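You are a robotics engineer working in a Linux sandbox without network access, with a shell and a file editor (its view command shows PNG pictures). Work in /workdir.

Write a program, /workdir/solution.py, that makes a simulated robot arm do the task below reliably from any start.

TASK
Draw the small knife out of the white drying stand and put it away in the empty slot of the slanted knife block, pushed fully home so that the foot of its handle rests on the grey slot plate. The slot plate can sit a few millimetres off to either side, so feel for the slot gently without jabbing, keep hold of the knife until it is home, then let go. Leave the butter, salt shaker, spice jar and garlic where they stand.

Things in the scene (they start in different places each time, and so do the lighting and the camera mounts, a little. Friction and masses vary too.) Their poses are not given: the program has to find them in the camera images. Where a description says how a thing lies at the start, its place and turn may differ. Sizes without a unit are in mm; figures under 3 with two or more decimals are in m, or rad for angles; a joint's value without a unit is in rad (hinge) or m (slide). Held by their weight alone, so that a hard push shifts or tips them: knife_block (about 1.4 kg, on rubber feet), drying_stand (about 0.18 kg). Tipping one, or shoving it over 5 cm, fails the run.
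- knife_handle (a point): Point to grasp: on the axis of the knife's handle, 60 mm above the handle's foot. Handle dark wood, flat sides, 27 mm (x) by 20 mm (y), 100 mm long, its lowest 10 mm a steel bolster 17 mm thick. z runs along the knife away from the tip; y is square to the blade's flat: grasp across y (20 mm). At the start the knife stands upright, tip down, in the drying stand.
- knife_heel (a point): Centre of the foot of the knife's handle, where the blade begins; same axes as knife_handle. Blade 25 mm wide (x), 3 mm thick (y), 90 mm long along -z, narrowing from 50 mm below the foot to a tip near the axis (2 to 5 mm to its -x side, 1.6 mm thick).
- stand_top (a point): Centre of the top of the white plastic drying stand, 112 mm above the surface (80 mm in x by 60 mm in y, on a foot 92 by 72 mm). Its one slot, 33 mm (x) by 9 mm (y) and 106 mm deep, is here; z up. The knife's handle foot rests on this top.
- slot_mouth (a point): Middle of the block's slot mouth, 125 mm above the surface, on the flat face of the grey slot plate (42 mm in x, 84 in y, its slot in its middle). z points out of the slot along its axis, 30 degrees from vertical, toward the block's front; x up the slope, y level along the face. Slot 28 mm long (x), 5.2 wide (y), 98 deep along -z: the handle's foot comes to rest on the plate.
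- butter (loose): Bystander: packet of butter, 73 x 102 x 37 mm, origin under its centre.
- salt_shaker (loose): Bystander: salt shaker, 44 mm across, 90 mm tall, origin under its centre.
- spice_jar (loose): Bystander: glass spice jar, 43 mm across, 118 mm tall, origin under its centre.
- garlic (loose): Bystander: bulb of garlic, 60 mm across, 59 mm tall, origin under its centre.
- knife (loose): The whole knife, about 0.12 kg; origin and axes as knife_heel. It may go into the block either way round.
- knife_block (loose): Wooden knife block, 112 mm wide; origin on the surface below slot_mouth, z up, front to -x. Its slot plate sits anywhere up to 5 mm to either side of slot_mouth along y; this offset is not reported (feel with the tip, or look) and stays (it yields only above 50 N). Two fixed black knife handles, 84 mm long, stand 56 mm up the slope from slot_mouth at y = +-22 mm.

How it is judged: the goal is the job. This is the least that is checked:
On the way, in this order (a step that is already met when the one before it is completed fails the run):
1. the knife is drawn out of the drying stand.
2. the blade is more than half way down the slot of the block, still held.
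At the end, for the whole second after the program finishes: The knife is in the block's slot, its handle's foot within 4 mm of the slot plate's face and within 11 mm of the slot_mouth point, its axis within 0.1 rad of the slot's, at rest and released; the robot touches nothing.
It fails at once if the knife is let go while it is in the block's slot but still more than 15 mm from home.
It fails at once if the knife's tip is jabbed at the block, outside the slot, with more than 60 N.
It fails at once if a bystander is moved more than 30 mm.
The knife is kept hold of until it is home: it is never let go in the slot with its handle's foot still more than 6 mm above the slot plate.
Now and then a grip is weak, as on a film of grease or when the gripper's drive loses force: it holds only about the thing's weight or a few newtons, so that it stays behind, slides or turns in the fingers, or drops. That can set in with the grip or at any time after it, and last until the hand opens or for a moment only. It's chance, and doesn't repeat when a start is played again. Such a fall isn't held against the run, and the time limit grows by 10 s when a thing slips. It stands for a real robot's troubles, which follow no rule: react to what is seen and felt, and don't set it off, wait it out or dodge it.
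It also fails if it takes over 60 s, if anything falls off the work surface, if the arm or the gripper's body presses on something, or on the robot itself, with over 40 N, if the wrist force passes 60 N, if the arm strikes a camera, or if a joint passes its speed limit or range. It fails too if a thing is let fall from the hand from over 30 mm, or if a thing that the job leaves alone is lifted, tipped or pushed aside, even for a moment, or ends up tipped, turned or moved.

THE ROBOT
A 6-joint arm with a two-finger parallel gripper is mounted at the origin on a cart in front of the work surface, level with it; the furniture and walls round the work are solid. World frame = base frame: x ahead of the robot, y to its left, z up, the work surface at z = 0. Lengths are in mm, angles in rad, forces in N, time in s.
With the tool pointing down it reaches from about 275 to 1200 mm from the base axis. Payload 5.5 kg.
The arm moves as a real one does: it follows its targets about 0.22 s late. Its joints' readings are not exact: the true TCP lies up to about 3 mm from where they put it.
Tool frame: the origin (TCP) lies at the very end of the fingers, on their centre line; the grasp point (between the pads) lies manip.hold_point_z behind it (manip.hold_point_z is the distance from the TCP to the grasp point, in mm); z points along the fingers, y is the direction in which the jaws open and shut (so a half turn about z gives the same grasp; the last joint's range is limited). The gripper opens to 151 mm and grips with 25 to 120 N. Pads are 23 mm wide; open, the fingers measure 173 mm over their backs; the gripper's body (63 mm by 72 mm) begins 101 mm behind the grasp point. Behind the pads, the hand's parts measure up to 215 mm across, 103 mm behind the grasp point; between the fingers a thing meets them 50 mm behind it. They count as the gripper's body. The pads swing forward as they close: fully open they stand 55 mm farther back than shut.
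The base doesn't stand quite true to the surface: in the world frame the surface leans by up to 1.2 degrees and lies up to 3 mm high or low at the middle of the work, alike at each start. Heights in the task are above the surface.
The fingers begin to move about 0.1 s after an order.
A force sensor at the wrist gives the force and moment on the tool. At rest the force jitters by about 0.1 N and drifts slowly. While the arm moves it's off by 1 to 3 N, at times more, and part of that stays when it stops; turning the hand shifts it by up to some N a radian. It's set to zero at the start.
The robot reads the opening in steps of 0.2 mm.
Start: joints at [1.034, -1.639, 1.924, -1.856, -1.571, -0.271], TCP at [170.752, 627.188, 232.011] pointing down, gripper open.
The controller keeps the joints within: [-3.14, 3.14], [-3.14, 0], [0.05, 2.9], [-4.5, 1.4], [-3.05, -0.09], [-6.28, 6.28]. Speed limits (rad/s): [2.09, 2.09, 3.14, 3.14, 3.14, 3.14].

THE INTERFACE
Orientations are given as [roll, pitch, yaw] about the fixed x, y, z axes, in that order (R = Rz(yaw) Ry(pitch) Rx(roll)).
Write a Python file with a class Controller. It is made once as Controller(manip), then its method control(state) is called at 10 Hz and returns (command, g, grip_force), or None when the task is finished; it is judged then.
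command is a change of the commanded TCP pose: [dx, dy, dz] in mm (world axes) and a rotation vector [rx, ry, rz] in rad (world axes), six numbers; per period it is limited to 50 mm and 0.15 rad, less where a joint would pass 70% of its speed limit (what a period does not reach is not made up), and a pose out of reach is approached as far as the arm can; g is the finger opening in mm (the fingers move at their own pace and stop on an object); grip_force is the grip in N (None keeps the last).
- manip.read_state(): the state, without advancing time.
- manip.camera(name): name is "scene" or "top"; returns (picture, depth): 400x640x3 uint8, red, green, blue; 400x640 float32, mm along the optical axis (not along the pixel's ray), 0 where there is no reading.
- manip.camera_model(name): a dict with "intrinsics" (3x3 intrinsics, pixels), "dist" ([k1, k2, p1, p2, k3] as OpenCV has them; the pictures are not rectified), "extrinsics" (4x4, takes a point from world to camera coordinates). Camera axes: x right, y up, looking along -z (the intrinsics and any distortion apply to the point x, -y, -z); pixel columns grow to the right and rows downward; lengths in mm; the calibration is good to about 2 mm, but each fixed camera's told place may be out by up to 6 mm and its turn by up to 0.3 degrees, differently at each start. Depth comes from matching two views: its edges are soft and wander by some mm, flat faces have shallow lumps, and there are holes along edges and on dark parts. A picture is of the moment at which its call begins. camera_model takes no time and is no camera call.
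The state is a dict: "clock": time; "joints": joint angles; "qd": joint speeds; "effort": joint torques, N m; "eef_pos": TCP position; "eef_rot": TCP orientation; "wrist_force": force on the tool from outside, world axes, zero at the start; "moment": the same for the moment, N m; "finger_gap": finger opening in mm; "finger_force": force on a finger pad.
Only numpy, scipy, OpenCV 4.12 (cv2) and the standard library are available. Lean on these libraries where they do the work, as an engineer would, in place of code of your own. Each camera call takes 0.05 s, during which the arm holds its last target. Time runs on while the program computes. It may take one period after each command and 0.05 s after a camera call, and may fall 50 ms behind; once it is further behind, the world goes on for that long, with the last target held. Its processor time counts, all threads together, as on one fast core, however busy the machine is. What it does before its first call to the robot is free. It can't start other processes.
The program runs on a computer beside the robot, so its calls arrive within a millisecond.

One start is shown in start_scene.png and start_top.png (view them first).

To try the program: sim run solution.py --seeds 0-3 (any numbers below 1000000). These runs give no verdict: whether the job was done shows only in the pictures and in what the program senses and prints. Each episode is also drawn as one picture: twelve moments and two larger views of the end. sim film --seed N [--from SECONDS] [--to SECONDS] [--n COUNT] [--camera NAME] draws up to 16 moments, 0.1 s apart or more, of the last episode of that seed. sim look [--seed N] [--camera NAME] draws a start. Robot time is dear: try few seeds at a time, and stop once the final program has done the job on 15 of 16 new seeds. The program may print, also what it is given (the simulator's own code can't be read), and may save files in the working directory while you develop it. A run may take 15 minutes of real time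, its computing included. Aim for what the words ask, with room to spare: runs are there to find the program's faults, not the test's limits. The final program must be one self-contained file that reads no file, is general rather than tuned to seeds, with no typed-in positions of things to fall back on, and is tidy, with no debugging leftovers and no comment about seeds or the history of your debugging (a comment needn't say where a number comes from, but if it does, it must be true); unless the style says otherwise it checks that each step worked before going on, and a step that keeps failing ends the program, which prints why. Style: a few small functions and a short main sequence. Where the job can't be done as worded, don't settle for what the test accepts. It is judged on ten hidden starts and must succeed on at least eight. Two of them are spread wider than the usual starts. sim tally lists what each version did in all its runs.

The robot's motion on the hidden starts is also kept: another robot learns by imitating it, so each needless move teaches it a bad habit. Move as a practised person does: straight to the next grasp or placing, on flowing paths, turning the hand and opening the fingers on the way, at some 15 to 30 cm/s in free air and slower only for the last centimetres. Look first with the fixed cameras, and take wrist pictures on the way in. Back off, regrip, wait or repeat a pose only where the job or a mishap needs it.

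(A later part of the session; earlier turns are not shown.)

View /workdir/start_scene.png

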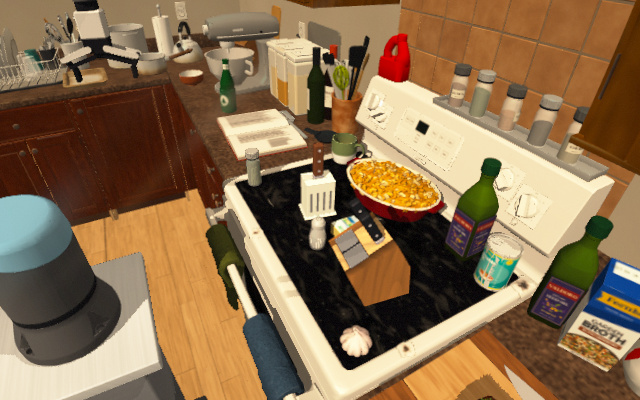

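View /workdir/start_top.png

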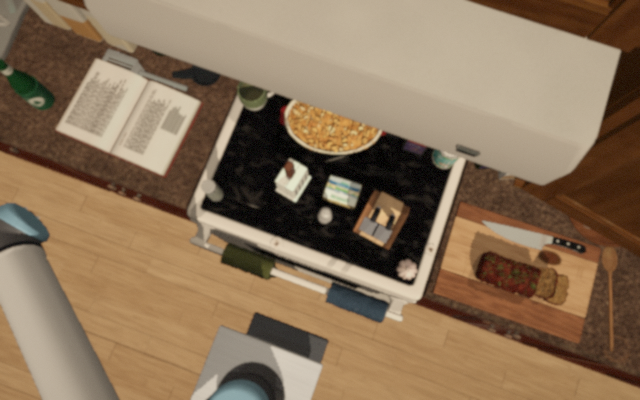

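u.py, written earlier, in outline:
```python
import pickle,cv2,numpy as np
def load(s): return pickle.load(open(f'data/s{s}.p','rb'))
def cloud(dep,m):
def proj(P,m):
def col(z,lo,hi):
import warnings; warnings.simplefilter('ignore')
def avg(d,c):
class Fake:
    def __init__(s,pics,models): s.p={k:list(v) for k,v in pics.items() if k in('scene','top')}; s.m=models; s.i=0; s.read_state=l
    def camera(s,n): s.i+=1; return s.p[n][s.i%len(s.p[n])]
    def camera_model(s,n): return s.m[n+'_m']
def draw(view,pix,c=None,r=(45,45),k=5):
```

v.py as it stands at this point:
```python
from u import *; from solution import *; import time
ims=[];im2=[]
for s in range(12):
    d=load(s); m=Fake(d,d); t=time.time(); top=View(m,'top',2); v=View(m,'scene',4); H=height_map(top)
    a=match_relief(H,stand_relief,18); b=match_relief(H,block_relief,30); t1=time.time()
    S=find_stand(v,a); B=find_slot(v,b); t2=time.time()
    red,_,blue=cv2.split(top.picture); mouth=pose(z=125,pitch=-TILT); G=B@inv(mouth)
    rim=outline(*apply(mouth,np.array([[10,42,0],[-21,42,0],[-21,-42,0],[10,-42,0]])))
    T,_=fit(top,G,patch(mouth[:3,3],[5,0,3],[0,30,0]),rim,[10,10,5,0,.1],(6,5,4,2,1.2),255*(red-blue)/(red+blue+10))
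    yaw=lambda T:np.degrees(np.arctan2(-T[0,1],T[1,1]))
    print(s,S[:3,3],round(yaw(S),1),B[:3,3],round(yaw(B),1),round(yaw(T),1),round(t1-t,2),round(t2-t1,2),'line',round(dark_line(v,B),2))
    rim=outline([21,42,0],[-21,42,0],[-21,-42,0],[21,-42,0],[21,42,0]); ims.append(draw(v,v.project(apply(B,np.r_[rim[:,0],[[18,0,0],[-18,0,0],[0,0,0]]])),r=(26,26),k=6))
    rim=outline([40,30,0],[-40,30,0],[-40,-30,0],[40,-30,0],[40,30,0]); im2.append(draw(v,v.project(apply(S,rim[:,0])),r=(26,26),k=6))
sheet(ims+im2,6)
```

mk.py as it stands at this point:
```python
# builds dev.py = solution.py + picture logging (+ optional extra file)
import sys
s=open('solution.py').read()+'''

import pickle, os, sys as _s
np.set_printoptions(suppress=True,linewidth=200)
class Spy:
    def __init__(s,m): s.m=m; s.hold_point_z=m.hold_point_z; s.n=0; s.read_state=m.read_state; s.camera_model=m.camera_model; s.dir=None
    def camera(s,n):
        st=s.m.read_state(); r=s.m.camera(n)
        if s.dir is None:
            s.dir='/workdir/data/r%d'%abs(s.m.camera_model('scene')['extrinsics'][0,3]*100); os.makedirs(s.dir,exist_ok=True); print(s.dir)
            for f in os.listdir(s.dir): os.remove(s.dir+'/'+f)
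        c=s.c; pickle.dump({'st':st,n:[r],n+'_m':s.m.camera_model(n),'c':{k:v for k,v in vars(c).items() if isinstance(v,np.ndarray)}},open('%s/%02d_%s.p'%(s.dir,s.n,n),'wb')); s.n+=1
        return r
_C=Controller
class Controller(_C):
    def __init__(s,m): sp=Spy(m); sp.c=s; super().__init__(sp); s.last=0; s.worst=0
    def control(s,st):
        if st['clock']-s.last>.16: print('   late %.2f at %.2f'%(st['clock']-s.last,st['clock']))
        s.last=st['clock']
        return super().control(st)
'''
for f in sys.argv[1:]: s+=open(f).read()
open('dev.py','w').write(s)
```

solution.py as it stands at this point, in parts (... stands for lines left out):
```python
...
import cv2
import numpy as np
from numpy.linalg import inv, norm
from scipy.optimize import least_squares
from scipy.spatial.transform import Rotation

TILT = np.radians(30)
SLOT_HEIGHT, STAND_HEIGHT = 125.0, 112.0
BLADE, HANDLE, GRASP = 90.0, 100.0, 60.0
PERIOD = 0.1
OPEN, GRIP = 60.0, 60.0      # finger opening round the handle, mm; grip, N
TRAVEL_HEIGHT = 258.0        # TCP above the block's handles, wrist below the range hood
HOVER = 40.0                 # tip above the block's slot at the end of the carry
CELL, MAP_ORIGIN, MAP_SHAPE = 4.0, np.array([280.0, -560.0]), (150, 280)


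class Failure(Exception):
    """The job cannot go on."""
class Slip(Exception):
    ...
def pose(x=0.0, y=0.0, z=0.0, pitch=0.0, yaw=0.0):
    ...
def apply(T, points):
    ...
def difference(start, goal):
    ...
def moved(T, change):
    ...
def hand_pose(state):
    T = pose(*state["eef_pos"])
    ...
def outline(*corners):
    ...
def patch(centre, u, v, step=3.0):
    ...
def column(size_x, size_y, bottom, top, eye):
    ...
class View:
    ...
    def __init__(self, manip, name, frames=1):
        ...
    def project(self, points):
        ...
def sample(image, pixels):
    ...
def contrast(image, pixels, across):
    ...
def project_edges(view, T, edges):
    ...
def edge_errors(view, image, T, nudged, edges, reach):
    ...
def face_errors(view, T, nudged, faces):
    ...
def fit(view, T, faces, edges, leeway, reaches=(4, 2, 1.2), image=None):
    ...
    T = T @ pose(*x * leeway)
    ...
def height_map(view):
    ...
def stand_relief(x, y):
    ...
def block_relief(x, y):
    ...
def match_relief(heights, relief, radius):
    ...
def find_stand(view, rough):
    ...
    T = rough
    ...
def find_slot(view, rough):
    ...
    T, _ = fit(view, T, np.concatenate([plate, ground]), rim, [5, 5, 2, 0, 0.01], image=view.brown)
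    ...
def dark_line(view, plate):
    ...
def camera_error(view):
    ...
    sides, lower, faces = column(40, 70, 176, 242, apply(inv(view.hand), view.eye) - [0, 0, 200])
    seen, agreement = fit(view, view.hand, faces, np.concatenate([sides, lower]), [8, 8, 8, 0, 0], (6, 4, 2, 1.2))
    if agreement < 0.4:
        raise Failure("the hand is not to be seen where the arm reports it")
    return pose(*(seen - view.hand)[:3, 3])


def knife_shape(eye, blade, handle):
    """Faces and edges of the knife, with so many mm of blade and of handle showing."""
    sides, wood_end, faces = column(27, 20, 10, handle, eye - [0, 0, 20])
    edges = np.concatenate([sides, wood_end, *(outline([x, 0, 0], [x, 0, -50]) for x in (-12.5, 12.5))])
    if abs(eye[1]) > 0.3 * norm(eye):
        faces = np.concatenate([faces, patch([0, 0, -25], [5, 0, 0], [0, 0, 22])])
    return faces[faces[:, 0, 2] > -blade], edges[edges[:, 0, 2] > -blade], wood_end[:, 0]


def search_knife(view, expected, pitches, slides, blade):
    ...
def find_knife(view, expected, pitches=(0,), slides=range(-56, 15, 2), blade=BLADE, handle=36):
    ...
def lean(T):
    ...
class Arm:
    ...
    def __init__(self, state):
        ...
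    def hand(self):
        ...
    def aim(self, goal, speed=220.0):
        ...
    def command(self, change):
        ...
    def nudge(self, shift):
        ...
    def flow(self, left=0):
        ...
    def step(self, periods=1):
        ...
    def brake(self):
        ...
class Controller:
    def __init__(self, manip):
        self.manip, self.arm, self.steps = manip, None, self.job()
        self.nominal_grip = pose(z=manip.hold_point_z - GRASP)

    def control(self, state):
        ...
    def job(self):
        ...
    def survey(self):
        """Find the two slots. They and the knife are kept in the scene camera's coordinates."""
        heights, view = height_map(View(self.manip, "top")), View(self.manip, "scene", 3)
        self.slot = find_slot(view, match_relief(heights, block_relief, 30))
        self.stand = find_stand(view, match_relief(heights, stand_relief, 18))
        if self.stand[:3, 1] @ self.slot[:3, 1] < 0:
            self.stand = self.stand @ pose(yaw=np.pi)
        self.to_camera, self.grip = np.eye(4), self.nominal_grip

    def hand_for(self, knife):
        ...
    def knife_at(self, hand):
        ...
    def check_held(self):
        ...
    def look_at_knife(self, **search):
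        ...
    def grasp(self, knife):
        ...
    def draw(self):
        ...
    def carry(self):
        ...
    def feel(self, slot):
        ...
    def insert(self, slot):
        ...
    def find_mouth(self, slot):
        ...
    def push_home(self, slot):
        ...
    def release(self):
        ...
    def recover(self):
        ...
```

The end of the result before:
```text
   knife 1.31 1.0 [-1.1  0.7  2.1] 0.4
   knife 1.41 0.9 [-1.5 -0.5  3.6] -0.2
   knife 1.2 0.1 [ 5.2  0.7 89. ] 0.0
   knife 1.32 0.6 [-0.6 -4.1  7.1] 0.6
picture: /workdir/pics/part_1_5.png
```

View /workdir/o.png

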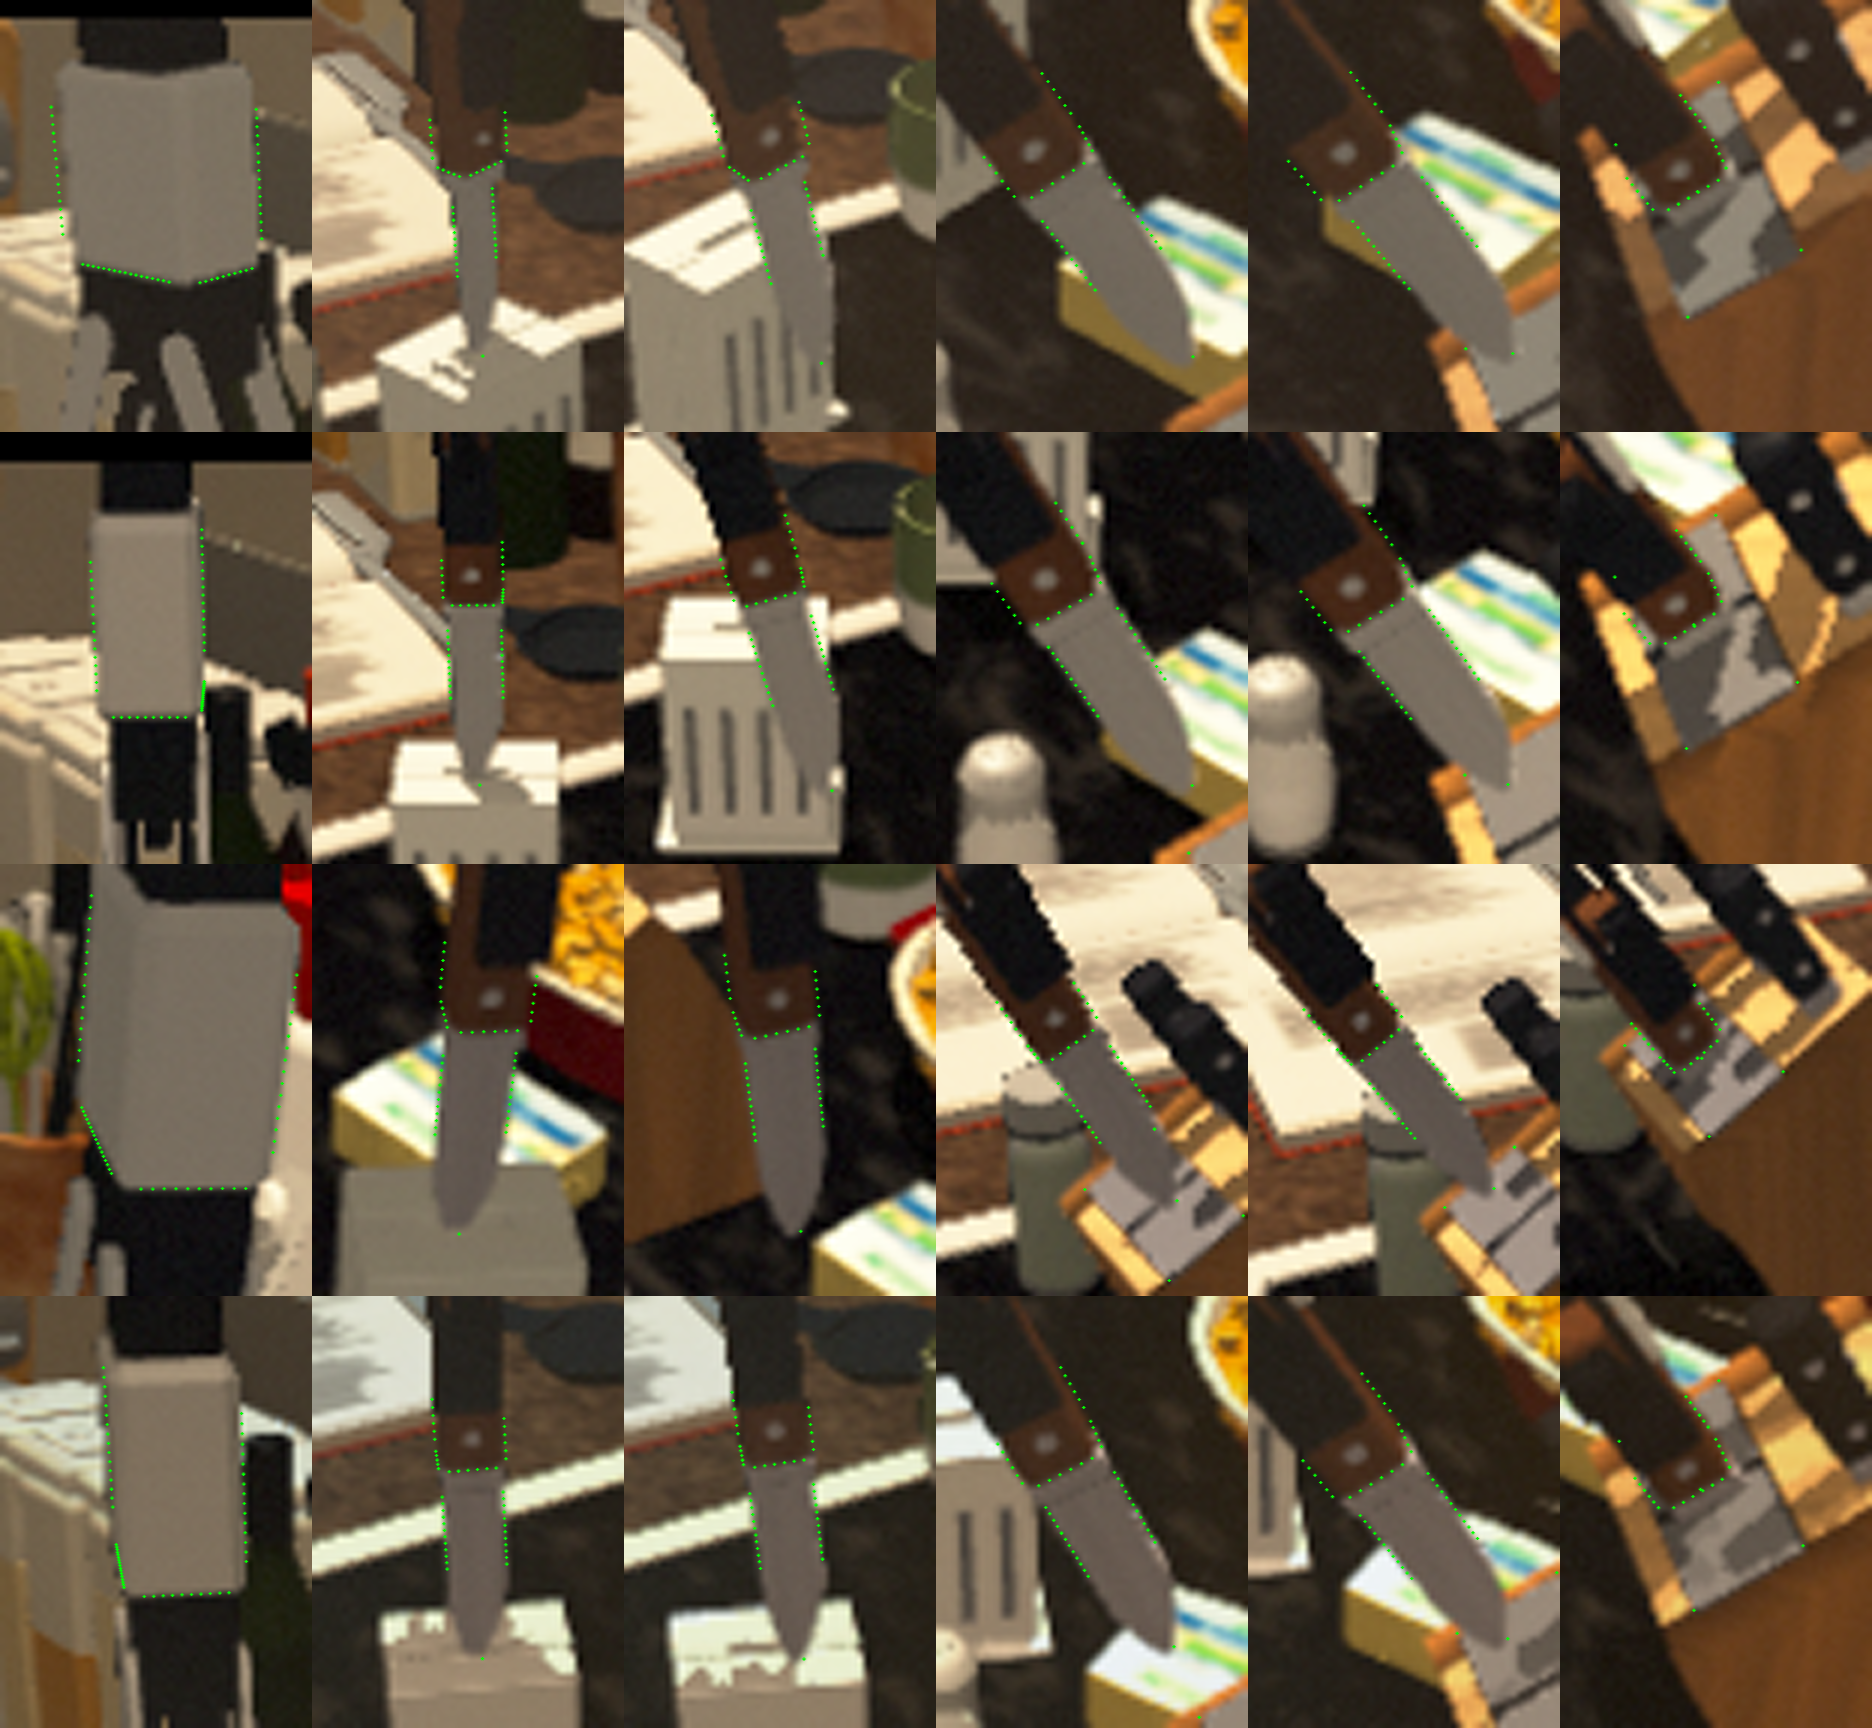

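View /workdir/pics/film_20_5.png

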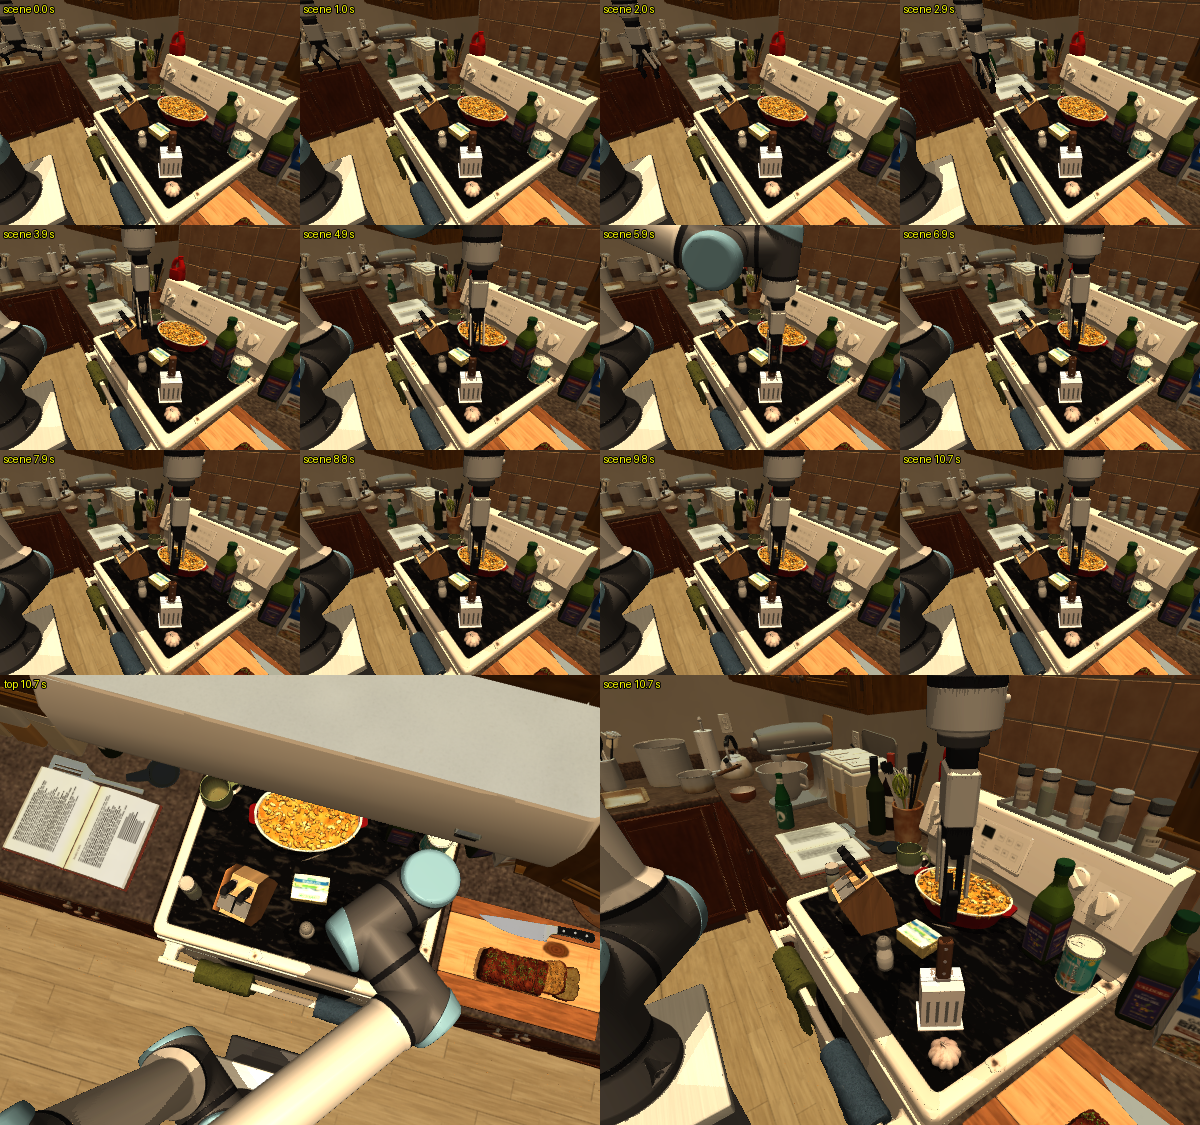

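```bash
cd /workdir; python3 - <<'E'
s=open('solution.py').read()
a=s.index('def knife_shape'); b=s.index('def lean')
s=s[:a]+'''def knife_shape(eye, blade):
    """Faces, edges and the wood's lower end of the knife below the fingers, with so much blade showing."""
    sides, wood_end, faces = column(27, 20, 10, 36, eye - [0, 0, 20])
    edges = np.concatenate([sides, wood_end, *(outline([x, 0, 0], [x, 0, -50]) for x in (-12.5, 12.5))])
    if abs(eye[1]) > 0.3 * norm(eye):
        faces = np.concatenate([faces, patch([0, 0, -25], [5, 0, 0], [0, 0, 22])])
    return faces[faces[:, 0, 2] > -blade], edges[edges[:, 0, 2] > -blade], wood_end[:, 0]


def search_knife(view, expected, pitches, slides, blade):
    """Score and pose of the best of a grid of poses, turned about the grasp point and slid along.

    Depth, outline and the change from brown wood to grey steel each give up to 1.
    """
    offsets = np.array([(x, 0, z) for x in range(-8, 9, 2) for z in slides], float)
    found = []
    for pitch in np.radians(pitches):
        T = expected @ pose(z=GRASP, pitch=pitch) @ pose(z=-GRASP)
        faces, edges, wood_end = knife_shape(apply(inv(T), view.eye), blade)
        shifts = (view.project(apply(T, offsets)) - view.project(T[:3, 3]))[:, None]
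        points = apply(T, faces[::3, 0] + offsets[:, None])
        there = norm(sample(view.cloud, view.project(apply(T, faces[::3, 0])) + shifts) - points, axis=2) < 12
        pixels, across = project_edges(view, T, edges)
        sharp = np.minimum(contrast(view.picture, pixels + shifts, across) / 8, 1)
        wood, steel = (sample(view.brown, view.project(apply(T, wood_end + [0, 0, z])) + shifts) for z in (5, -5))
        score = np.nan_to_num(there.mean(1) + sharp.mean(1) + np.clip((wood - steel) / 50, -1, 1).mean(1))
        found.append((score.max(), T @ pose(*offsets[score.argmax()])))
    return max(found, key=lambda f: f[0])


'''+s[b:]
open('solution.py','w').write(s)
E
cat > v.py <<'E'
from u import *; from solution import *; import glob,time
p=pickle.load(open('data/e1r.p','rb')); d=load(8)
for i in (7,9):
    v=View(Fake(p[i],d),'top',3); q=v.cloud-v.hand[:3,3]; print('cap',np.percentile(q[(norm(q[...,:2],axis=2)<70)&(q[...,2]>400)][:,2],[50,99]))
c=v.cloud; h=c[(c[...,0]>570)&(c[...,0]<640)&(abs(c[...,1])<120)&(c[...,2]>690)]; print(np.histogram(h[:,2],np.arange(690,800,10)))
for dn in sorted(glob.glob('data/r*')):
  fs=sorted(glob.glob(dn+'/*scene.p'))[4:]
  if len(fs)!=5: continue
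  out=[]
  for i,f in enumerate(fs):
    d=pickle.load(open(f,'rb')); v=View(Fake(d,d),'scene'); c=d['c']; E=c['to_camera']@v.hand@c['nominal_grip']; bl=[50,90,90,90,0][i]
    t=time.time(); s,T=search_knife(v,E,[-3,0,3],range(-6,7,2),bl); t1=time.time()
    s2,T2=search_knife(v,E,range(-12,40,3),range(-56,15,2),bl); t2=time.time()
    wr=[search_knife(v,E@pose(z=60,pitch=np.radians(a))@pose(z=z-60),[-3,0,3],range(-6,7,2),bl)[0] for a,z in((0,14),(0,30),(0,-14),(-12,0),(-25,0))]
    print(dn,i,round(s,2),round(s2,2),norm((T-T2)[:3,3]).round(),np.round(wr,2),round(t1-t,3),round(t2-t1,3))
    if i==4:
        s,T=search_knife(v,c['slot'],[0],range(-4,90,2),0); fa,e,_=knife_shape(apply(inv(T),v.eye),0); T,ag=fit(v,T,fa,e,[2,0,3,0,0],(2,1.2)); print('   home',round(s,2),(inv(c['slot'])@T)[:3,3],ag, 'stand empty',search_knife(v,c['stand'],[0],range(-4,20,2),0)[0])
  d=pickle.load(open(dn+'/01_scene.p','rb')); v=View(Fake(d,d),'scene');s,T=search_knife(v,c['stand'],[0],range(-4,20,2),0); print('   start: stand',s,(inv(c['stand'])@T)[:3,3],'block',search_knife(v,c['slot'],[0],range(-4,90,2),0)[0])
E
python3 v.py
```

```text
cap [592.06 647.36]
cap [689.11 737.87]
(array([  3,   7,  15,  18,  43,  48,  81, 136, 293, 407]), array([690, 700, 710, 720, 730, 740, 750, 760, 770, 780, 790]))
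data/r48573 0 2.35 2.44 11.0 [2.03 1.25 2.03 2.24 1.58] 0.004 0.035
data/r48573 1 2.48 2.48 0.0 [1.4  0.8  1.83 2.18 1.35] 0.004 0.04
data/r48573 2 2.76 2.76 0.0 [1.64 1.05 2.02 2.2  1.36] 0.004 0.039
data/r48573 3 2.69 2.69 0.0 [1.63 1.19 1.99 2.15 1.41] 0.004 0.038
data/r48573 4 2.83 2.83 0.0 [2.14 1.17 2.13 2.77 1.62] 0.004 0.03
   home 2.82 [3.53 0.   1.5 ] 0.95 stand empty 0.5046008080244064
   start: stand 2.7604669332504272 [-2.  0.  4.] block 1.443001925945282
data/r48658 0 2.34 2.34 0.0 [1.41 0.93 1.3  2.05 1.8 ] 0.004 0.039
data/r48658 1 2.3 2.37 5.0 [1.5  1.18 1.41 2.13 1.17] 0.004 0.039
data/r48658 2 2.69 2.69 0.0 [1.93 1.39 1.75 2.07 1.04] 0.004 0.036
data/r48658 3 2.63 2.63 0.0 [1.85 1.32 1.81 2.21 1.44] 0.004 0.036
data/r48658 4 2.79 2.79 0.0 [2.21 1.73 1.93 2.56 1.03] 0.004 0.028
   home 2.74 [-0.92 -0.    2.77] 1.0 stand empty 0.4576179012656212
   start: stand 2.105496883392334 [2. 0. 2.] block 1.255103886127472
data/r49903 0 2.67 2.67 0.0 [1.65 1.09 1.88 2.1  1.23] 0.004 0.037
data/r49903 1 2.76 2.76 0.0 [1.87 1.14 2.22 2.36 1.28] 0.004 0.036
data/r49903 2 2.73 2.73 0.0 [2.09 1.4  1.94 2.3  1.27] 0.004 0.036
data/r49903 3 2.74 2.74 0.0 [1.98 1.48 1.94 2.27 1.54] 0.004 0.036
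data/r49903 4 2.89 2.89 0.0 [2.4  1.73 2.15 2.82 1.22] 0.004 0.027
   home 2.88 [-1.85 -0.    2.9 ] 0.9 stand empty 1.5320279002189636
   start: stand 2.4072191544941495 [-2.  0.  4.] block 1.2403644323349
data/r49915 0 2.8 2.8 0.0 [1.87 1.35 2.1  2.3  1.18] 0.004 0.037
data/r49915 1 2.56 2.56 0.0 [1.51 1.01 1.93 2.15 1.26] 0.004 0.037
data/r49915 2 2.56 2.56 0.0 [1.7  1.17 2.36 1.77 1.18] 0.004 0.036
data/r49915 3 2.59 2.59 0.0 [1.85 1.23 2.5  1.59 1.01] 0.004 0.036
data/r49915 4 2.58 2.69 5.0 [1.75 1.08 2.4  2.13 1.79] 0.004 0.028
   home 2.54 [1.01 0.   1.43] 0.9 stand empty 0.7618215680122375
   start: stand 2.8046348094940186 [-2.  0.  6.] block 1.189816951751709
data/r50378 0 2.28 2.28 0.0 [1.76 1.55 1.69 1.66 0.99] 0.004 0.036
data/r50378 1 2.4 2.4 0.0 [1.83 1.41 1.79 1.87 1.13] 0.004 0.036
data/r50378 2 2.76 2.76 0.0 [2.13 1.4  1.8  2.13 1.08] 0.004 0.036
data/r50378 3 2.7 2.7 0.0 [2.18 1.27 1.76 2.24 1.06] 0.004 0.035
data/r50378 4 2.62 2.67 3.0 [1.94 1.26 2.17 2.65 1.12] 0.004 0.027
   home 2.61 [-1.13  0.    2.52] 0.5 stand empty 0.7138586044311523
   start: stand 2.3809006810188293 [2. 0. 4.] block 1.2963817715644836
data/r50775 0 2.67 2.67 0.0 [1.74 1.1  1.71 2.15 1.34] 0.004 0.038
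data/r50775 1 2.6 2.6 3.0 [1.57 0.85 2.   2.51 1.15] 0.004 0.038
data/r50775 2 2.68 2.68 0.0 [1.6  1.13 2.23 2.35 1.27] 0.004 0.038
data/r50775 3 2.53 2.53 0.0 [1.63 1.07 2.18 2.11 0.89] 0.004 0.037
data/r50775 4 2.81 2.82 5.0 [1.68 1.39 2.27 2.7  1.52] 0.004 0.029
   home 2.78 [2.43 0.   2.57] 0.85 stand empty 0.7598084211349487
   start: stand 2.614227226802281 [-2. -0.  4.] block 1.2405778169631958
```

```bash
cd /workdir; cat > v.py <<'E'
from u import *; from solution import *
p=pickle.load(open('data/e1r.p','rb')); d=load(8)
for i in (7,9,10):
    v=View(Fake(p[i],d),'top',3); q=v.cloud-v.hand[:3,3]; k=(norm(q[...,:2],axis=2)<50)&(q[...,2]>400)&(v.picture[...,2]>v.picture[...,0]+10); print('cap',np.percentile(q[k][:,2],[50,95]))
for s in range(6):
  d=load(s); v=View(Fake(d,d),'top',4); c=v.cloud; out=[]
  for u in (250,320,380):
    col_=c[:,u]; j=np.where(col_[:,2]>600)[0]; j=j[j<200].max(); out+= [col_[j-3][[0,2]],col_[j-1][[0,2]]]
  print(np.round(out).tolist())
E
python3 v.py
cat > kin.py <<'E'
import numpy as np
from solution import *
from scipy.optimize import least_squares
D=[180.7,0,0,174.15,119.85,116.55+283]; A=[0,-612.7,-571.55,0,0,0]; AL=[np.pi/2,0,0,np.pi/2,-np.pi/2,0]
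def fk(q,all=False):
    T=pose(yaw=np.pi); o=[]
    for t,d,a,al in zip(q,D,A,AL):
        X=np.eye(4); X[1:3,1:3]=[[np.cos(al),-np.sin(al)],[np.sin(al),np.cos(al)]]
        T=T@pose(z=d,yaw=t)@pose(x=a)@X; o.append(T[:3,3])
    return np.array(o) if all else T@np.diag([1,-1,-1,1])
q0=np.array([1.034,-1.639,1.924,-1.856,-1.571,-.271])
def ik(T,q):
    s=least_squares(lambda q:difference(fk(q),T)*[1,1,1,300,300,300],q); return s.x,s.cost
if __name__=='__main__':
    np.set_printoptions(suppress=True,precision=2); print(fk(q0))
    off=np.arctan2(fk(q0)[1,0],fk(q0)[0,0])-1.305
    for x,y,yaw in [(520,170,.3),(520,-160,-.33),(480,130,.3),(480,-130,-.3),(450,100,.3),(450,-100,-.3),(480,-130,.5),(480,130,-.5)]:
        for h in (0,130):
            q,c=ik(pose(x,y,125,-TILT,yaw)@pose(z=42+h)@pose(yaw=off),np.array([-.5,-2,2.3,-2,-1.5,0])); print(x,y,yaw,h,q,round(c),fk(q,1)[2:5].round().tolist())
E
python3 kin.py
```

```text
cap [457.24 460.76]
cap [457.2 461.3]
cap [458.08 462.71]
[[587.0, 761.0], [594.0, 732.0], [590.0, 756.0], [nan, nan], [585.0, 770.0], [591.0, 747.0]]
[[597.0, 763.0], [nan, nan], [594.0, 771.0], [603.0, 739.0], [596.0, 765.0], [606.0, 731.0]]
[[593.0, 780.0], [596.0, 763.0], [592.0, 773.0], [595.0, 757.0], [599.0, 749.0], [617.0, 696.0]]
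[[589.0, 770.0], [596.0, 743.0], [590.0, 773.0], [596.0, 748.0], [591.0, 774.0], [595.0, 755.0]]
[[585.0, 772.0], [586.0, 762.0], [589.0, 748.0], [595.0, 725.0], [585.0, 768.0], [589.0, 751.0]]
[[592.0, 755.0], [607.0, 710.0], [588.0, 767.0], [595.0, 743.0], [588.0, 772.0], [593.0, 752.0]]
[[  0.96   0.26  -0.   170.88]
 [ -0.26   0.96  -0.   627.55]
 [  0.     0.     1.   231.75]
 [  0.     0.     0.     1.  ]]
520 170 0.3 0 [-0.24 -2.19  2.6  -2.44 -1.31 -0.48] 0 [[164.0, -39.0, 454.0], [205.0, 130.0, 454.0], [309.0, 105.0, 507.0]]
520 170 0.3 130 [-0.4  -2.49  2.46 -1.96 -1.24 -0.63] 0 [[79.0, -33.0, 571.0], [146.0, 128.0, 571.0], [247.0, 86.0, 620.0]]
520 -160 -0.33 0 [-0.85 -2.2   2.6  -2.44 -1.32 -0.46] 0 [[110.0, -124.0, 454.0], [240.0, -8.0, 454.0], [311.0, -88.0, 507.0]]
520 -160 -0.33 130 [-1.   -2.5   2.46 -1.96 -1.25 -0.6 ] 0 [[44.0, -69.0, 571.0], [191.0, 25.0, 571.0], [250.0, -67.0, 620.0]]
480 130 0.3 0 [-0.44 -2.4   2.64 -2.21 -1.23 -0.67] 0 [[95.0, -45.0, 461.0], [169.0, 112.0, 461.0], [269.0, 65.0, 507.0]]
480 130 0.3 130 [-0.75 -2.68  2.44 -1.61 -1.12 -0.98] 0 [[4.0, -4.0, 587.0], [123.0, 124.0, 587.0], [207.0, 46.0, 620.0]]
480 -130 -0.3 0 [-0.92 -2.39  2.64 -2.27 -1.28 -0.55] 0 [[65.0, -85.0, 456.0], [203.0, 21.0, 456.0], [269.0, -65.0, 507.0]]
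480 -130 -0.3 130 [-1.18 -2.68  2.46 -1.7  -1.17 -0.81] 0 [[3.0, -8.0, 579.0], [164.0, 59.0, 579.0], [207.0, -46.0, 620.0]]
450 100 0.3 0 [-0.66 -2.57  2.64 -1.96 -1.15 -0.89] 0 [[42.0, -33.0, 470.0], [149.0, 105.0, 470.0], [239.0, 35.0, 507.0]]
450 100 0.3 130 [-1.28 -2.86  2.37 -1.07 -1.05 -1.59] 0 [[-24.0, 81.0, 621.0], [143.0, 130.0, 621.0], [177.0, 16.0, 620.0]]
450 -100 -0.3 0 [-0.95 -2.55  2.66 -2.11 -1.26 -0.58] 0 [[34.0, -48.0, 457.0], [176.0, 54.0, 457.0], [239.0, -35.0, 507.0]]
450 -100 -0.3 130 [-1.46 -2.88  2.42 -1.33 -1.09 -1.1 ] 0 [[-9.0, 81.0, 593.0], [164.0, 100.0, 593.0], [177.0, -16.0, 620.0]]
480 -130 0.5 0 [-1.18 -2.15  2.47 -1.83 -1.05 -1.69] 0 [[80.0, -192.0, 515.0], [240.0, -125.0, 515.0], [286.0, -236.0, 507.0]]
480 -130 0.5 130 [-1.38 -2.25  2.28 -1.43 -1.07 -1.92] 0 [[36.0, -184.0, 641.0], [207.0, -151.0, 641.0], [229.0, -267.0, 620.0]]
480 130 -0.5 0 [ 0.2  -2.06  2.54 -2.46 -1.9   0.63] 0 [[213.0, 43.0, 459.0], [179.0, 214.0, 459.0], [286.0, 236.0, 507.0]]
480 130 -0.5 130 [ 0.34 -2.22  2.38 -2.1  -1.95  0.77] 0 [[183.0, 65.0, 577.0], [124.0, 229.0, 577.0], [229.0, 267.0, 620.0]]
```

```bash
cd /workdir; python3 - <<'E'
s=open('solution.py').read()
s=s.replace("column(27, 20, 10, 36,","column(27, 20, 12, 36,")
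a=s.index('def lean')
s=s[:a]+'''def find_knife(view, expected, pitches, slides, blade, sideways):
    """The knife's pose near the expected one, or None if it is not there."""
    score, T = search_knife(view, expected, pitches, slides, blade)
    faces, edges, _ = knife_shape(apply(inv(T), view.eye), blade)
    T, _ = fit(view, T, faces, edges, [3, sideways, 3, 0.02 * (len(pitches) > 1), 0], (2, 1.2))
    print('   knife', round(score,2), (inv(expected)@T)[:3,3].round(1), round(np.degrees(lean(inv(expected)@T)),1)) #DBG
    return T if score > 1.8 else None


def find_knife_in(view, slot):
    """The pose of a knife that stands in a slot, or None."""
    return find_knife(view, slot, [0], range(-4, 80, 2), blade=0, sideways=0)


# ---------------------------------------------------------------- motion

class Arm:
    """Makes commands out of smooth strokes, which may overlap so that one flows into the next."""

    def __init__(self, state):
        self.state, self.gap, self.strokes, self.held_back = state, OPEN, [], False
        self.target = self.goal = self.hand

    @property
    def hand(self):
        return hand_pose(self.state)

    def aim(self, goal, speed=200.0):
        """Add a stroke, at this mean speed, from where the present ones end to goal."""
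        change = difference(self.goal, goal)
        seconds = max(norm(change[:3]) / speed, norm(change[3:]) / 0.6, norm(change[:3]) ** 0.5 / 13, 0.2)
        progress = np.linspace(0, 1, 1 + int(np.ceil(seconds / PERIOD)))
        self.strokes.append(list(np.diff(progress ** 2 * (3 - 2 * progress))[:, None] * change))
        self.goal = goal

    def command(self, change):
        self.target = moved(self.target, change)
        self.held_back |= (abs(self.state["qd"]) > 0.6 * JOINT_SPEEDS).any()
        return change, self.gap, GRIP

    def nudge(self, shift):
        """A command that shifts the target directly, between strokes."""
        command = self.command(np.r_[shift, 0, 0, 0])
        self.goal = self.target
        return command

    def step(self, periods=1):
        for _ in range(periods):
            change = sum((stroke.pop(0) for stroke in self.strokes), np.zeros(6))
            self.strokes = [stroke for stroke in self.strokes if stroke]
            yield self.command(change)
            if norm(self.state["wrist_force"]) > 35:
                raise Failure("the hand has run into something")

    def flow(self, left=0):
        """Follow the strokes until only so many periods of them are left."""
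        while max(map(len, self.strokes), default=0) > left:
            yield from self.step()

    def stop(self):
        """Cut the strokes short, come to rest and take the pose reached as the target."""
        self.strokes = [[stroke[0] * 0.6, stroke[0] * 0.25] for stroke in self.strokes]
        yield from self.step(8)
        self.target = self.goal = self.hand
        self.held_back = False

    def catch_up(self):
        """Make up for what the joints' speed limits may have cut from the commands."""
        if self.held_back:
            goal = self.goal
            yield from self.flow()
            yield from self.stop()
            self.aim(goal, speed=100)


# ---------------------------------------------------------------- the job

class Controller:
    """The slots and the knife are kept in the scene camera's coordinates, the hand in the arm's."""

    def __init__(self, manip):
        self.manip, self.arm, self.steps = manip, None, self.job()
        self.to_camera = np.eye(4)
        self.grip = self.nominal_grip = pose(z=manip.hold_point_z - GRASP)  # the knife in the hand

    def control(self, state):
        self.arm = self.arm or Arm(state)
        self.arm.state = state
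        try:
            return next(self.steps, None)
        except Failure as why:
            print("Giving up:", why)
            return None

    def job(self):
        knife = self.survey()
        for attempt in range(4):
            try:
                if attempt:
                    knife = yield from self.recover()
                yield from self.grasp(knife)
                if self.is_at(self.stand):
                    yield from self.draw()
                    yield from self.carry()
                    yield from self.find_mouth(self.slot)
                yield from self.push_home(self.slot)
                yield from self.release()
                print("The knife is home in the block.")
                return
            except Slip as why:
                print("Slip:", why)
        raise Failure("the knife keeps slipping")

    def survey(self):
        """Find the two slots; returns the pose of the knife in the stand."""
        heights, view = height_map(View(self.manip, "top")), View(self.manip, "scene", 3)
        self.slot = find_slot(view, match_relief(heights, block_relief, 30))
        self.stand = find_stand(view, match_relief(heights, stand_relief, 18))
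        if self.stand[:3, 1] @ self.slot[:3, 1] < 0:
            self.stand = self.stand @ pose(yaw=np.pi)
        return self.stand

    def hand_for(self, knife):
        return inv(self.to_camera) @ knife @ inv(self.grip)

    def heel_in(self, slot, hand):
        """Where a hand pose puts the foot of the knife's handle, in a slot's axes."""
        return (inv(slot) @ self.to_camera @ hand @ self.grip)[:3, 3]

    def is_at(self, slot):
        return norm(self.heel_in(slot, self.arm.hand)[:2]) < 90

    def aim_tip(self, slot, height, **speed):
        self.arm.aim(self.hand_for(slot @ pose(z=BLADE + height)), **speed)

    def is_holding(self):
        return 14 < self.arm.state["finger_gap"] < 24

    def check_held(self):
        if not self.is_holding():
            raise Slip("the knife is not between the fingers")

    def look_at_knife(self, pitches=range(-12, 40, 3), blade=BLADE, sideways=1.5):
        """The knife's pose in the hand, as the scene camera sees it."""
        self.check_held()
        view = View(self.manip, "scene")
        hand = self.to_camera @ view.hand
        knife = find_knife(view, hand @ self.nominal_grip, pitches, range(-56, 15, 2), blade, sideways)
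        if knife is None:
            raise Slip("the knife is not to be seen in the hand")
        return inv(hand) @ knife

    def grasp(self, knife):
        """Come down over the handle, correcting the camera by the hand's own image, and close."""
        arm, self.grip = self.arm, self.nominal_grip
        arm.gap = OPEN
        if abs(self.heel_in(knife, arm.hand)[1]) > 10 or not self.is_at(knife):
            arm.aim(self.hand_for(knife @ pose(z=RISE)))
            yield from arm.flow(left=2)
            yield from arm.catch_up()
            arm.aim(self.hand_for(knife))
            yield from arm.flow(left=3)
            self.to_camera = camera_error(View(self.manip, "scene"))
            print('   cam', self.to_camera[:3,3].round(1)) #DBG
        arm.aim(self.hand_for(knife))
        yield from arm.flow()
        yield from arm.step(1)
        self.free_force, arm.gap = arm.state["wrist_force"], 0.0
        yield from arm.step(5)
        print('   grasp',arm.state['wrist_force'].round(1),arm.state['finger_gap'],arm.state['finger_force']) #DBG
        self.check_held()

    def draw(self):
        """Lift the blade clear of the stand and see that the knife has come along."""
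        self.aim_tip(self.stand, RISE - BLADE)
        yield from self.arm.flow()
        self.grip = self.look_at_knife(pitches=[0], blade=50)
        if self.grip[2, 3] < self.nominal_grip[2, 3] - 7:
            raise Slip("the knife is staying behind in the stand")

    def carry(self):
        """Take the knife over to the block and down toward the slot, watching how it sits in the hand."""
        for height, left in ((40, 6), (40, 1), (16, 0)):
            self.aim_tip(self.slot, height)
            if left == 0:
                yield from self.arm.catch_up()
            yield from self.arm.flow(left)
            self.grip = self.look_at_knife()
            if abs(lean(self.grip)) > 0.14:
                raise Slip("the knife has turned in the fingers")

    def feel(self, slot):
        """Heel position, commanded heel position and contact force, in a slot's axes."""
        self.check_held()
        force = (self.arm.state["wrist_force"] - self.free_force) @ slot[:3, :3]
        if abs(force).max()>1.8: print('   %.1f'%self.arm.state['clock'],self.heel_in(slot, self.arm.hand).round(1),self.heel_in(slot, self.arm.target).round(1),force.round(1)) #DBG
        return self.heel_in(slot, self.arm.hand), self.heel_in(slot, self.arm.target), force

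    def find_mouth(self, slot):
        """Lower the tip; if it lands beside the slot, slide it lightly to and fro until it drops in."""
        self.aim_tip(slot, 5, speed=30)
        yield from self.arm.flow()
        self.free_force, turns = self.arm.state["wrist_force"], [3.5, -3.5, 7, -7, 10, -10]
        while turns:
            heel, target, force = self.feel(slot)
            if heel[2] < BLADE - 4 and force[2] < 2:
                return
            shift = [0, 0, -0.9]
            if force[2] > 2:
                shift = [0, np.clip(turns[0] - target[1], -0.7, 0.7), ease(heel, target, force)]
                if abs(turns[0] - target[1]) < 0.7:
                    turns.pop(0)
            yield self.arm.nudge(slot[:3, :3] @ shift)
        raise Slip("the tip has not found the slot")

    def slide_down(self, slot, height):
        """Slide the blade in, yielding to side forces, until the heel is at a height or bears."""
        while True:
            heel, target, force = self.feel(slot)
            if force[2] > (5 if heel[2] < 6 else 10):
                yield self.arm.nudge(slot[:3, 2] * ease(heel, target, force))
                return True
            if heel[2] < height:
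                return False
            self.pace = min(self.pace + 2, np.clip(0.45 * (target[2] - 2.5), 0.6, 6))
            give = 0.15 * (force[:2] - np.clip(force[:2], -0.8, 0.8))
            yield self.arm.nudge(slot[:3, :3] @ [*give, -self.pace])

    def push_home(self, slot):
        """Slide the blade down until the handle's foot is felt and seen to rest on the mouth."""
        self.pace = 1.0
        if self.heel_in(slot, self.arm.hand)[2] > 70:
            yield from self.slide_down(slot, 65)
            seen = self.look_at_knife(blade=50, sideways=0)
            slipped = inv(self.grip) @ seen
            if abs(slipped[2, 3]) > 5 or abs(lean(slipped)) > 0.14:
                self.grip = seen
            if abs(lean(slipped)) > 0.14:
                raise Slip("the knife has turned on the mouth of the slot")
        for _ in range(3):
            yield from self.slide_down(slot, -14)
            knife = find_knife_in(View(self.manip, "scene"), slot)
            if knife is not None and (inv(slot) @ knife)[2, 3] < 4.5:
                return
            self.arm.aim(self.arm.goal @ pose(z=5))
            yield from self.arm.flow()
            yield from self.arm.step(2)
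        raise Slip("the knife does not go home")

    def open(self):
        self.arm.gap = OPEN
        yield from self.arm.step(3)

    def release(self):
        """Let go, back off along the handle and see that the knife has stayed home."""
        yield from self.open()
        self.arm.aim(self.arm.goal @ pose(z=80))
        yield from self.arm.flow()
        yield from self.arm.step(2)
        knife = find_knife_in(View(self.manip, "scene"), self.slot)
        if knife is None or (inv(self.slot) @ knife)[2, 3] > 6:
            raise Slip("the knife has not stayed home")

    def put_back(self):
        """Stand the knife in the drying stand again, however it now sits in the hand."""
        if self.is_at(self.slot):
            self.arm.aim(moved(self.arm.goal, np.r_[
                self.slot[:3, 2] * max(0, BLADE + 30 - self.heel_in(self.slot, self.arm.hand)[2]), 0, 0, 0]))
            yield from self.arm.flow()
        if self.is_at(self.stand) and self.heel_in(self.stand, self.arm.hand)[2] < BLADE:
            self.free_force = self.arm.state["wrist_force"]
        else:
            for _ in range(3):
                self.aim_tip(self.stand, 16)
                yield from self.arm.flow()
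                yield from self.arm.step(3)
                before, self.grip = self.grip, self.look_at_knife(blade=60)
                if norm((self.grip - before) @ [0, 0, -BLADE, 1]) < 5:
                    break
            yield from self.find_mouth(self.stand)
        yield from self.push_home(self.stand)

    def recover(self):
        """After a slip, get the knife standing free in a slot; returns its pose there."""
        yield from self.arm.stop()
        if self.is_holding():
            yield from self.put_back()
        yield from self.open()
        view = View(self.manip, "scene")
        for slot in (self.stand, self.slot):
            knife = find_knife_in(view, slot)
            if knife is not None:
                return knife
        View(self.manip,"top") #DBG
        raise Failure("the knife has fallen")


def ease(heel, target, force):
    """The change of commanded height that leaves a contact pressed with a few newtons."""
    return heel[2] + force[2] / STIFFNESS - 0.55 - target[2]


def lean(T):
    """Pitch of a pose about its y axis."""
    return np.arctan2(-T[2, 0], T[2, 2])
'''
a=s.index('TRAVEL_HEIGHT = '); b=s.index('CELL, MAP')
s=s[:a]+'''RISE = 104.0                 # over the grasp: clear of the block's handles, wrist below the range hood
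STIFFNESS = 12.0             # N/mm, of the held knife along its axis
JOINT_SPEEDS = np.array([2.09, 2.09, 3.14, 3.14, 3.14, 3.14])
'''+s[b:]
s=s.replace("OPEN, GRIP = 60.0, 60.0","OPEN, GRIP = 60.0, 40.0")
open('solution.py','w').write(s)
E
python3 mk.py; sim run dev.py --seeds 5-8
```

```text
seed 5: ran (16.53 s, 0.33 s of it while the program computed)
  peaks (forces smoothed over 0.04 s; joint_speed as a share of its limit): {'wrist_N': 16.06, 'joint_speed': 0.35}
  printed:
    /workdir/data/r49721
       late 0.58 at 0.58
       cam [0.6 2.7 0.6]
       grasp [-0.5  0.6  7.2] 18.816 40.71072041988373
       knife 2.48 [ 1.8 -1.3  0.7] 0.0
       knife 2.77 [-0.2 -1.  -1.6] 0.3
       knife 2.69 [-0.6  0.2 -2.4] 0.4
       knife 2.77 [-1.  -0.4 -1.6] 0.6
       knife 2.38 [-0.7 -0.  -1.8] -0.9
       late 0.20 at 12.13
       13.8 [-0.1 -0.   0.2] [-0. -0. -1.] [-1.1 -0.8  7.1]
       knife 2.77 [-0.6  0.   1.2] -0.0
       knife 2.85 [-3.9  0.   1. ] -0.0
    The knife is home in the block.
seed 6: ran (14.72 s, 0.33 s of it while the program computed)
  peaks (forces smoothed over 0.04 s; joint_speed as a share of its limit): {'wrist_N': 20.85, 'joint_speed': 0.47}
  printed:
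    /workdir/data/r49671
       late 0.57 at 0.57
       cam [-3.3 -1.9  5.2]
       grasp [-1.  -0.6  7.1] 18.816 40.69765627384186
       knife 2.57 [-1.4  1.1 -2.7] 0.0
       knife 2.55 [-1.7  0.5 -9.1] -0.6
       knife 2.61 [-2.6  1.  -9.2] 0.3
       late 0.20 at 7.62
       knife 2.56 [-2.8  0.5 -8.3] 0.4
       knife 2.18 [-2.7 -0.  -6.8] 1.9
       11.9 [-0.1 -0.5  1.3] [ 0.  -0.5  0.1] [ 0.4 -0.2  4.7]
       12.0 [ 0.4 -0.8  1.1] [ 0.  -0.5 -0.5] [-2.8  3.  19.4]
       knife 2.5 [ 1.9 -0.   2.1] -0.0
       knife 2.7 [-4.4  0.   3.1] -0.0
    The knife is home in the block.
seed 7: ran (17.28 s, 0.38 s of it while the program computed)
  peaks (forces smoothed over 0.04 s; joint_speed as a share of its limit): {'wrist_N': 17.27, 'joint_speed': 0.35}
  printed:
    /workdir/data/r49601
       late 0.57 at 0.57
       cam [-4.6 -0.2 -0.7]
       grasp [-1.1  0.7  6.6] 18.816 40.698097944259644
       knife 2.27 [ 0.5 -1.1 -2. ] -0.0
       knife 2.49 [ 1.  -2.2 -1.2] -0.5
       late 0.21 at 9.18
       knife 2.6 [ 1.3 -0.2 -2.7] -0.1
       knife 2.69 [ 1.1 -0.3 -2.5] -0.8
       late 0.20 at 10.23
       knife 2.51 [ 1.   0.  -2.5] 0.3
       14.6 [-0.1  0.  -1.6] [ 0.   0.  -2.9] [-2.3 -0.4 10.1]
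       knife 2.58 [-1.1  0.  -1.3] -0.0
       knife 2.72 [-3.9  0.  -0.1] -0.0
    The knife is home in the block.
seed 8: ran (14.73 s, 0.33 s of it while the program computed)
  peaks (forces smoothed over 0.04 s; joint_speed as a share of its limit): {'wrist_N': 19.75, 'joint_speed': 0.52}
  printed:
    /workdir/data/r50554
       late 0.58 at 0.58
       cam [ 0.6 -1.1  1.4]
       grasp [-1.5  0.5  7. ] 18.816 40.37597358226776
       knife 2.24 [ 1.2  2.  -0.9] -0.0
       knife 2.37 [ 0.3 -1.7  2.5] -0.8
       knife 2.54 [-0.5 -0.5  1.6] -0.4
       late 0.20 at 7.83
       knife 2.47 [-0.5 -0.1  1.4] 0.2
       knife 2.05 [-0.2 -0.   1.8] 0.7
       12.0 [ 0.1 -0.6  2.2] [-0.  -0.5  0.7] [-2.2  1.7 13.5]
       knife 2.3 [1.  0.  1.9] -0.0
       knife 2.68 [-4.   0.   3.1] -0.0
    The knife is home in the block.
seed 5 drawn, picture: /workdir/pics/film_24_5.png
seed 6 drawn, picture: /workdir/pics/film_24_6.png
seed 7 drawn, picture: /workdir/pics/film_24_7.png
seed 8 drawn, picture: /workdir/pics/film_24_8.png
4 run
```

```bash
cd /workdir; sed -i 's/\[2, 3\] < 4.5:/[2, 3] < 6:/' solution.py
cat > inj.py <<'E'

_D=Controller
class Controller(_D):
    PH,DELAY,G,DUR=%s
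    t0=None; done=False
    def control(s,st):
        r=super().control(st)
        if r is None: return r
        g=s.steps; names=[]
        while g is not None: names.append(g.gi_code.co_name); g=g.gi_yieldfrom
        if names[1:3]!=getattr(s,'names',None) and names[1:2]==['recover'] and names[2]!=(getattr(s,'names',None) or [0,0])[-1]: print('  @%%.1f'%%st['clock'],names[1:3],st['eef_pos'].round())
        s.names=names[1:3]
        if s.t0 is None and s.PH in names: s.t0=st['clock']+s.DELAY
        if s.t0 is not None and not s.done and st['clock']>=s.t0-.01:
            if r[1]>30 or st['clock']>s.t0+s.DUR: s.done=True; print('  inj end',st['clock'])
            else: return r[0],s.G,r[2]
        return r
E
cat > t.sh <<'E'
python3 -c "print(open('inj.py').read()%'''$2''')" > inj_$1.py; python3 mk.py inj_$1.py; sim run dev.py --seeds $1
E
bash t.sh 10 "'draw',0.2,19.95,99"
```

```text
seed 10: ran (27.26 s, 0.41 s of it while the program computed)
  peaks (forces smoothed over 0.04 s; joint_speed as a share of its limit): {'wrist_N': 19.81, 'joint_speed': 0.38}
  printed:
    /workdir/data/r50310
       late 0.56 at 0.56
       cam [-2.3  1.2  5.7]
       grasp [-1.5  0.2  6.7] 18.816 40.640283823013306
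       knife 2.13 [ 3.  -0.2 -1.5] -0.0
       knife 2.71 [ 0.3 -2.  -0.7] 0.7
       knife 2.56 [-12.5   0.1  -1.9] 8.2
    Slip: the knife has turned in the fingers
      @7.6 ['recover', 'stop'] [ 503. -127.  270.]
      @8.5 ['recover', 'put_back'] [ 492. -154.  271.]
       knife 2.23 [-8.5  1.1 -3.3] 8.8
       late 0.20 at 11.16
       knife 2.4 [-9.7 -0.  -1.7] 8.8
       late 0.20 at 13.56
       15.7 [ 0.  -0.1 -2.1] [ 0.  -0.  -3.5] [-0.9  0.5  4.3]
       15.8 [ 0.3 -0.1 -2.3] [-0.  -0.  -4.1] [-0.9  0.7  5.3]
       knife 2.41 [ 0.3  0.  -1.4] -0.0
      @15.9 ['recover', 'open'] [635. 212. 153.]
      inj end 15.8583
       knife 2.16 [-0.8  0.  -1.7] -0.0
       grasp [0.5 0.3 2. ] 18.816 39.789276123046875
       knife 2.22 [ 0.3 -0.2  0. ] -0.0
       knife 2.62 [-3.7 -1.5  0.2] 0.9
       late 0.20 at 19.61
       knife 2.48 [-5.7 -1.2  0.7] -0.4
       knife 2.62 [-5.4 -1.1  0.5] -0.2
       knife 2.36 [-5.7 -0.   0.3] 0.3
       24.6 [ 0.5 -1.1  1.1] [-0.  -0.8 -0.5] [-3.   1.  18.1]
       knife 2.34 [1.6 0.  2.1] 0.0
       knife 2.57 [-3.8  0.   2.5] 0.0
    The knife is home in the block.
seed 10 drawn, picture: /workdir/pics/film_25_10.png
1 run
```

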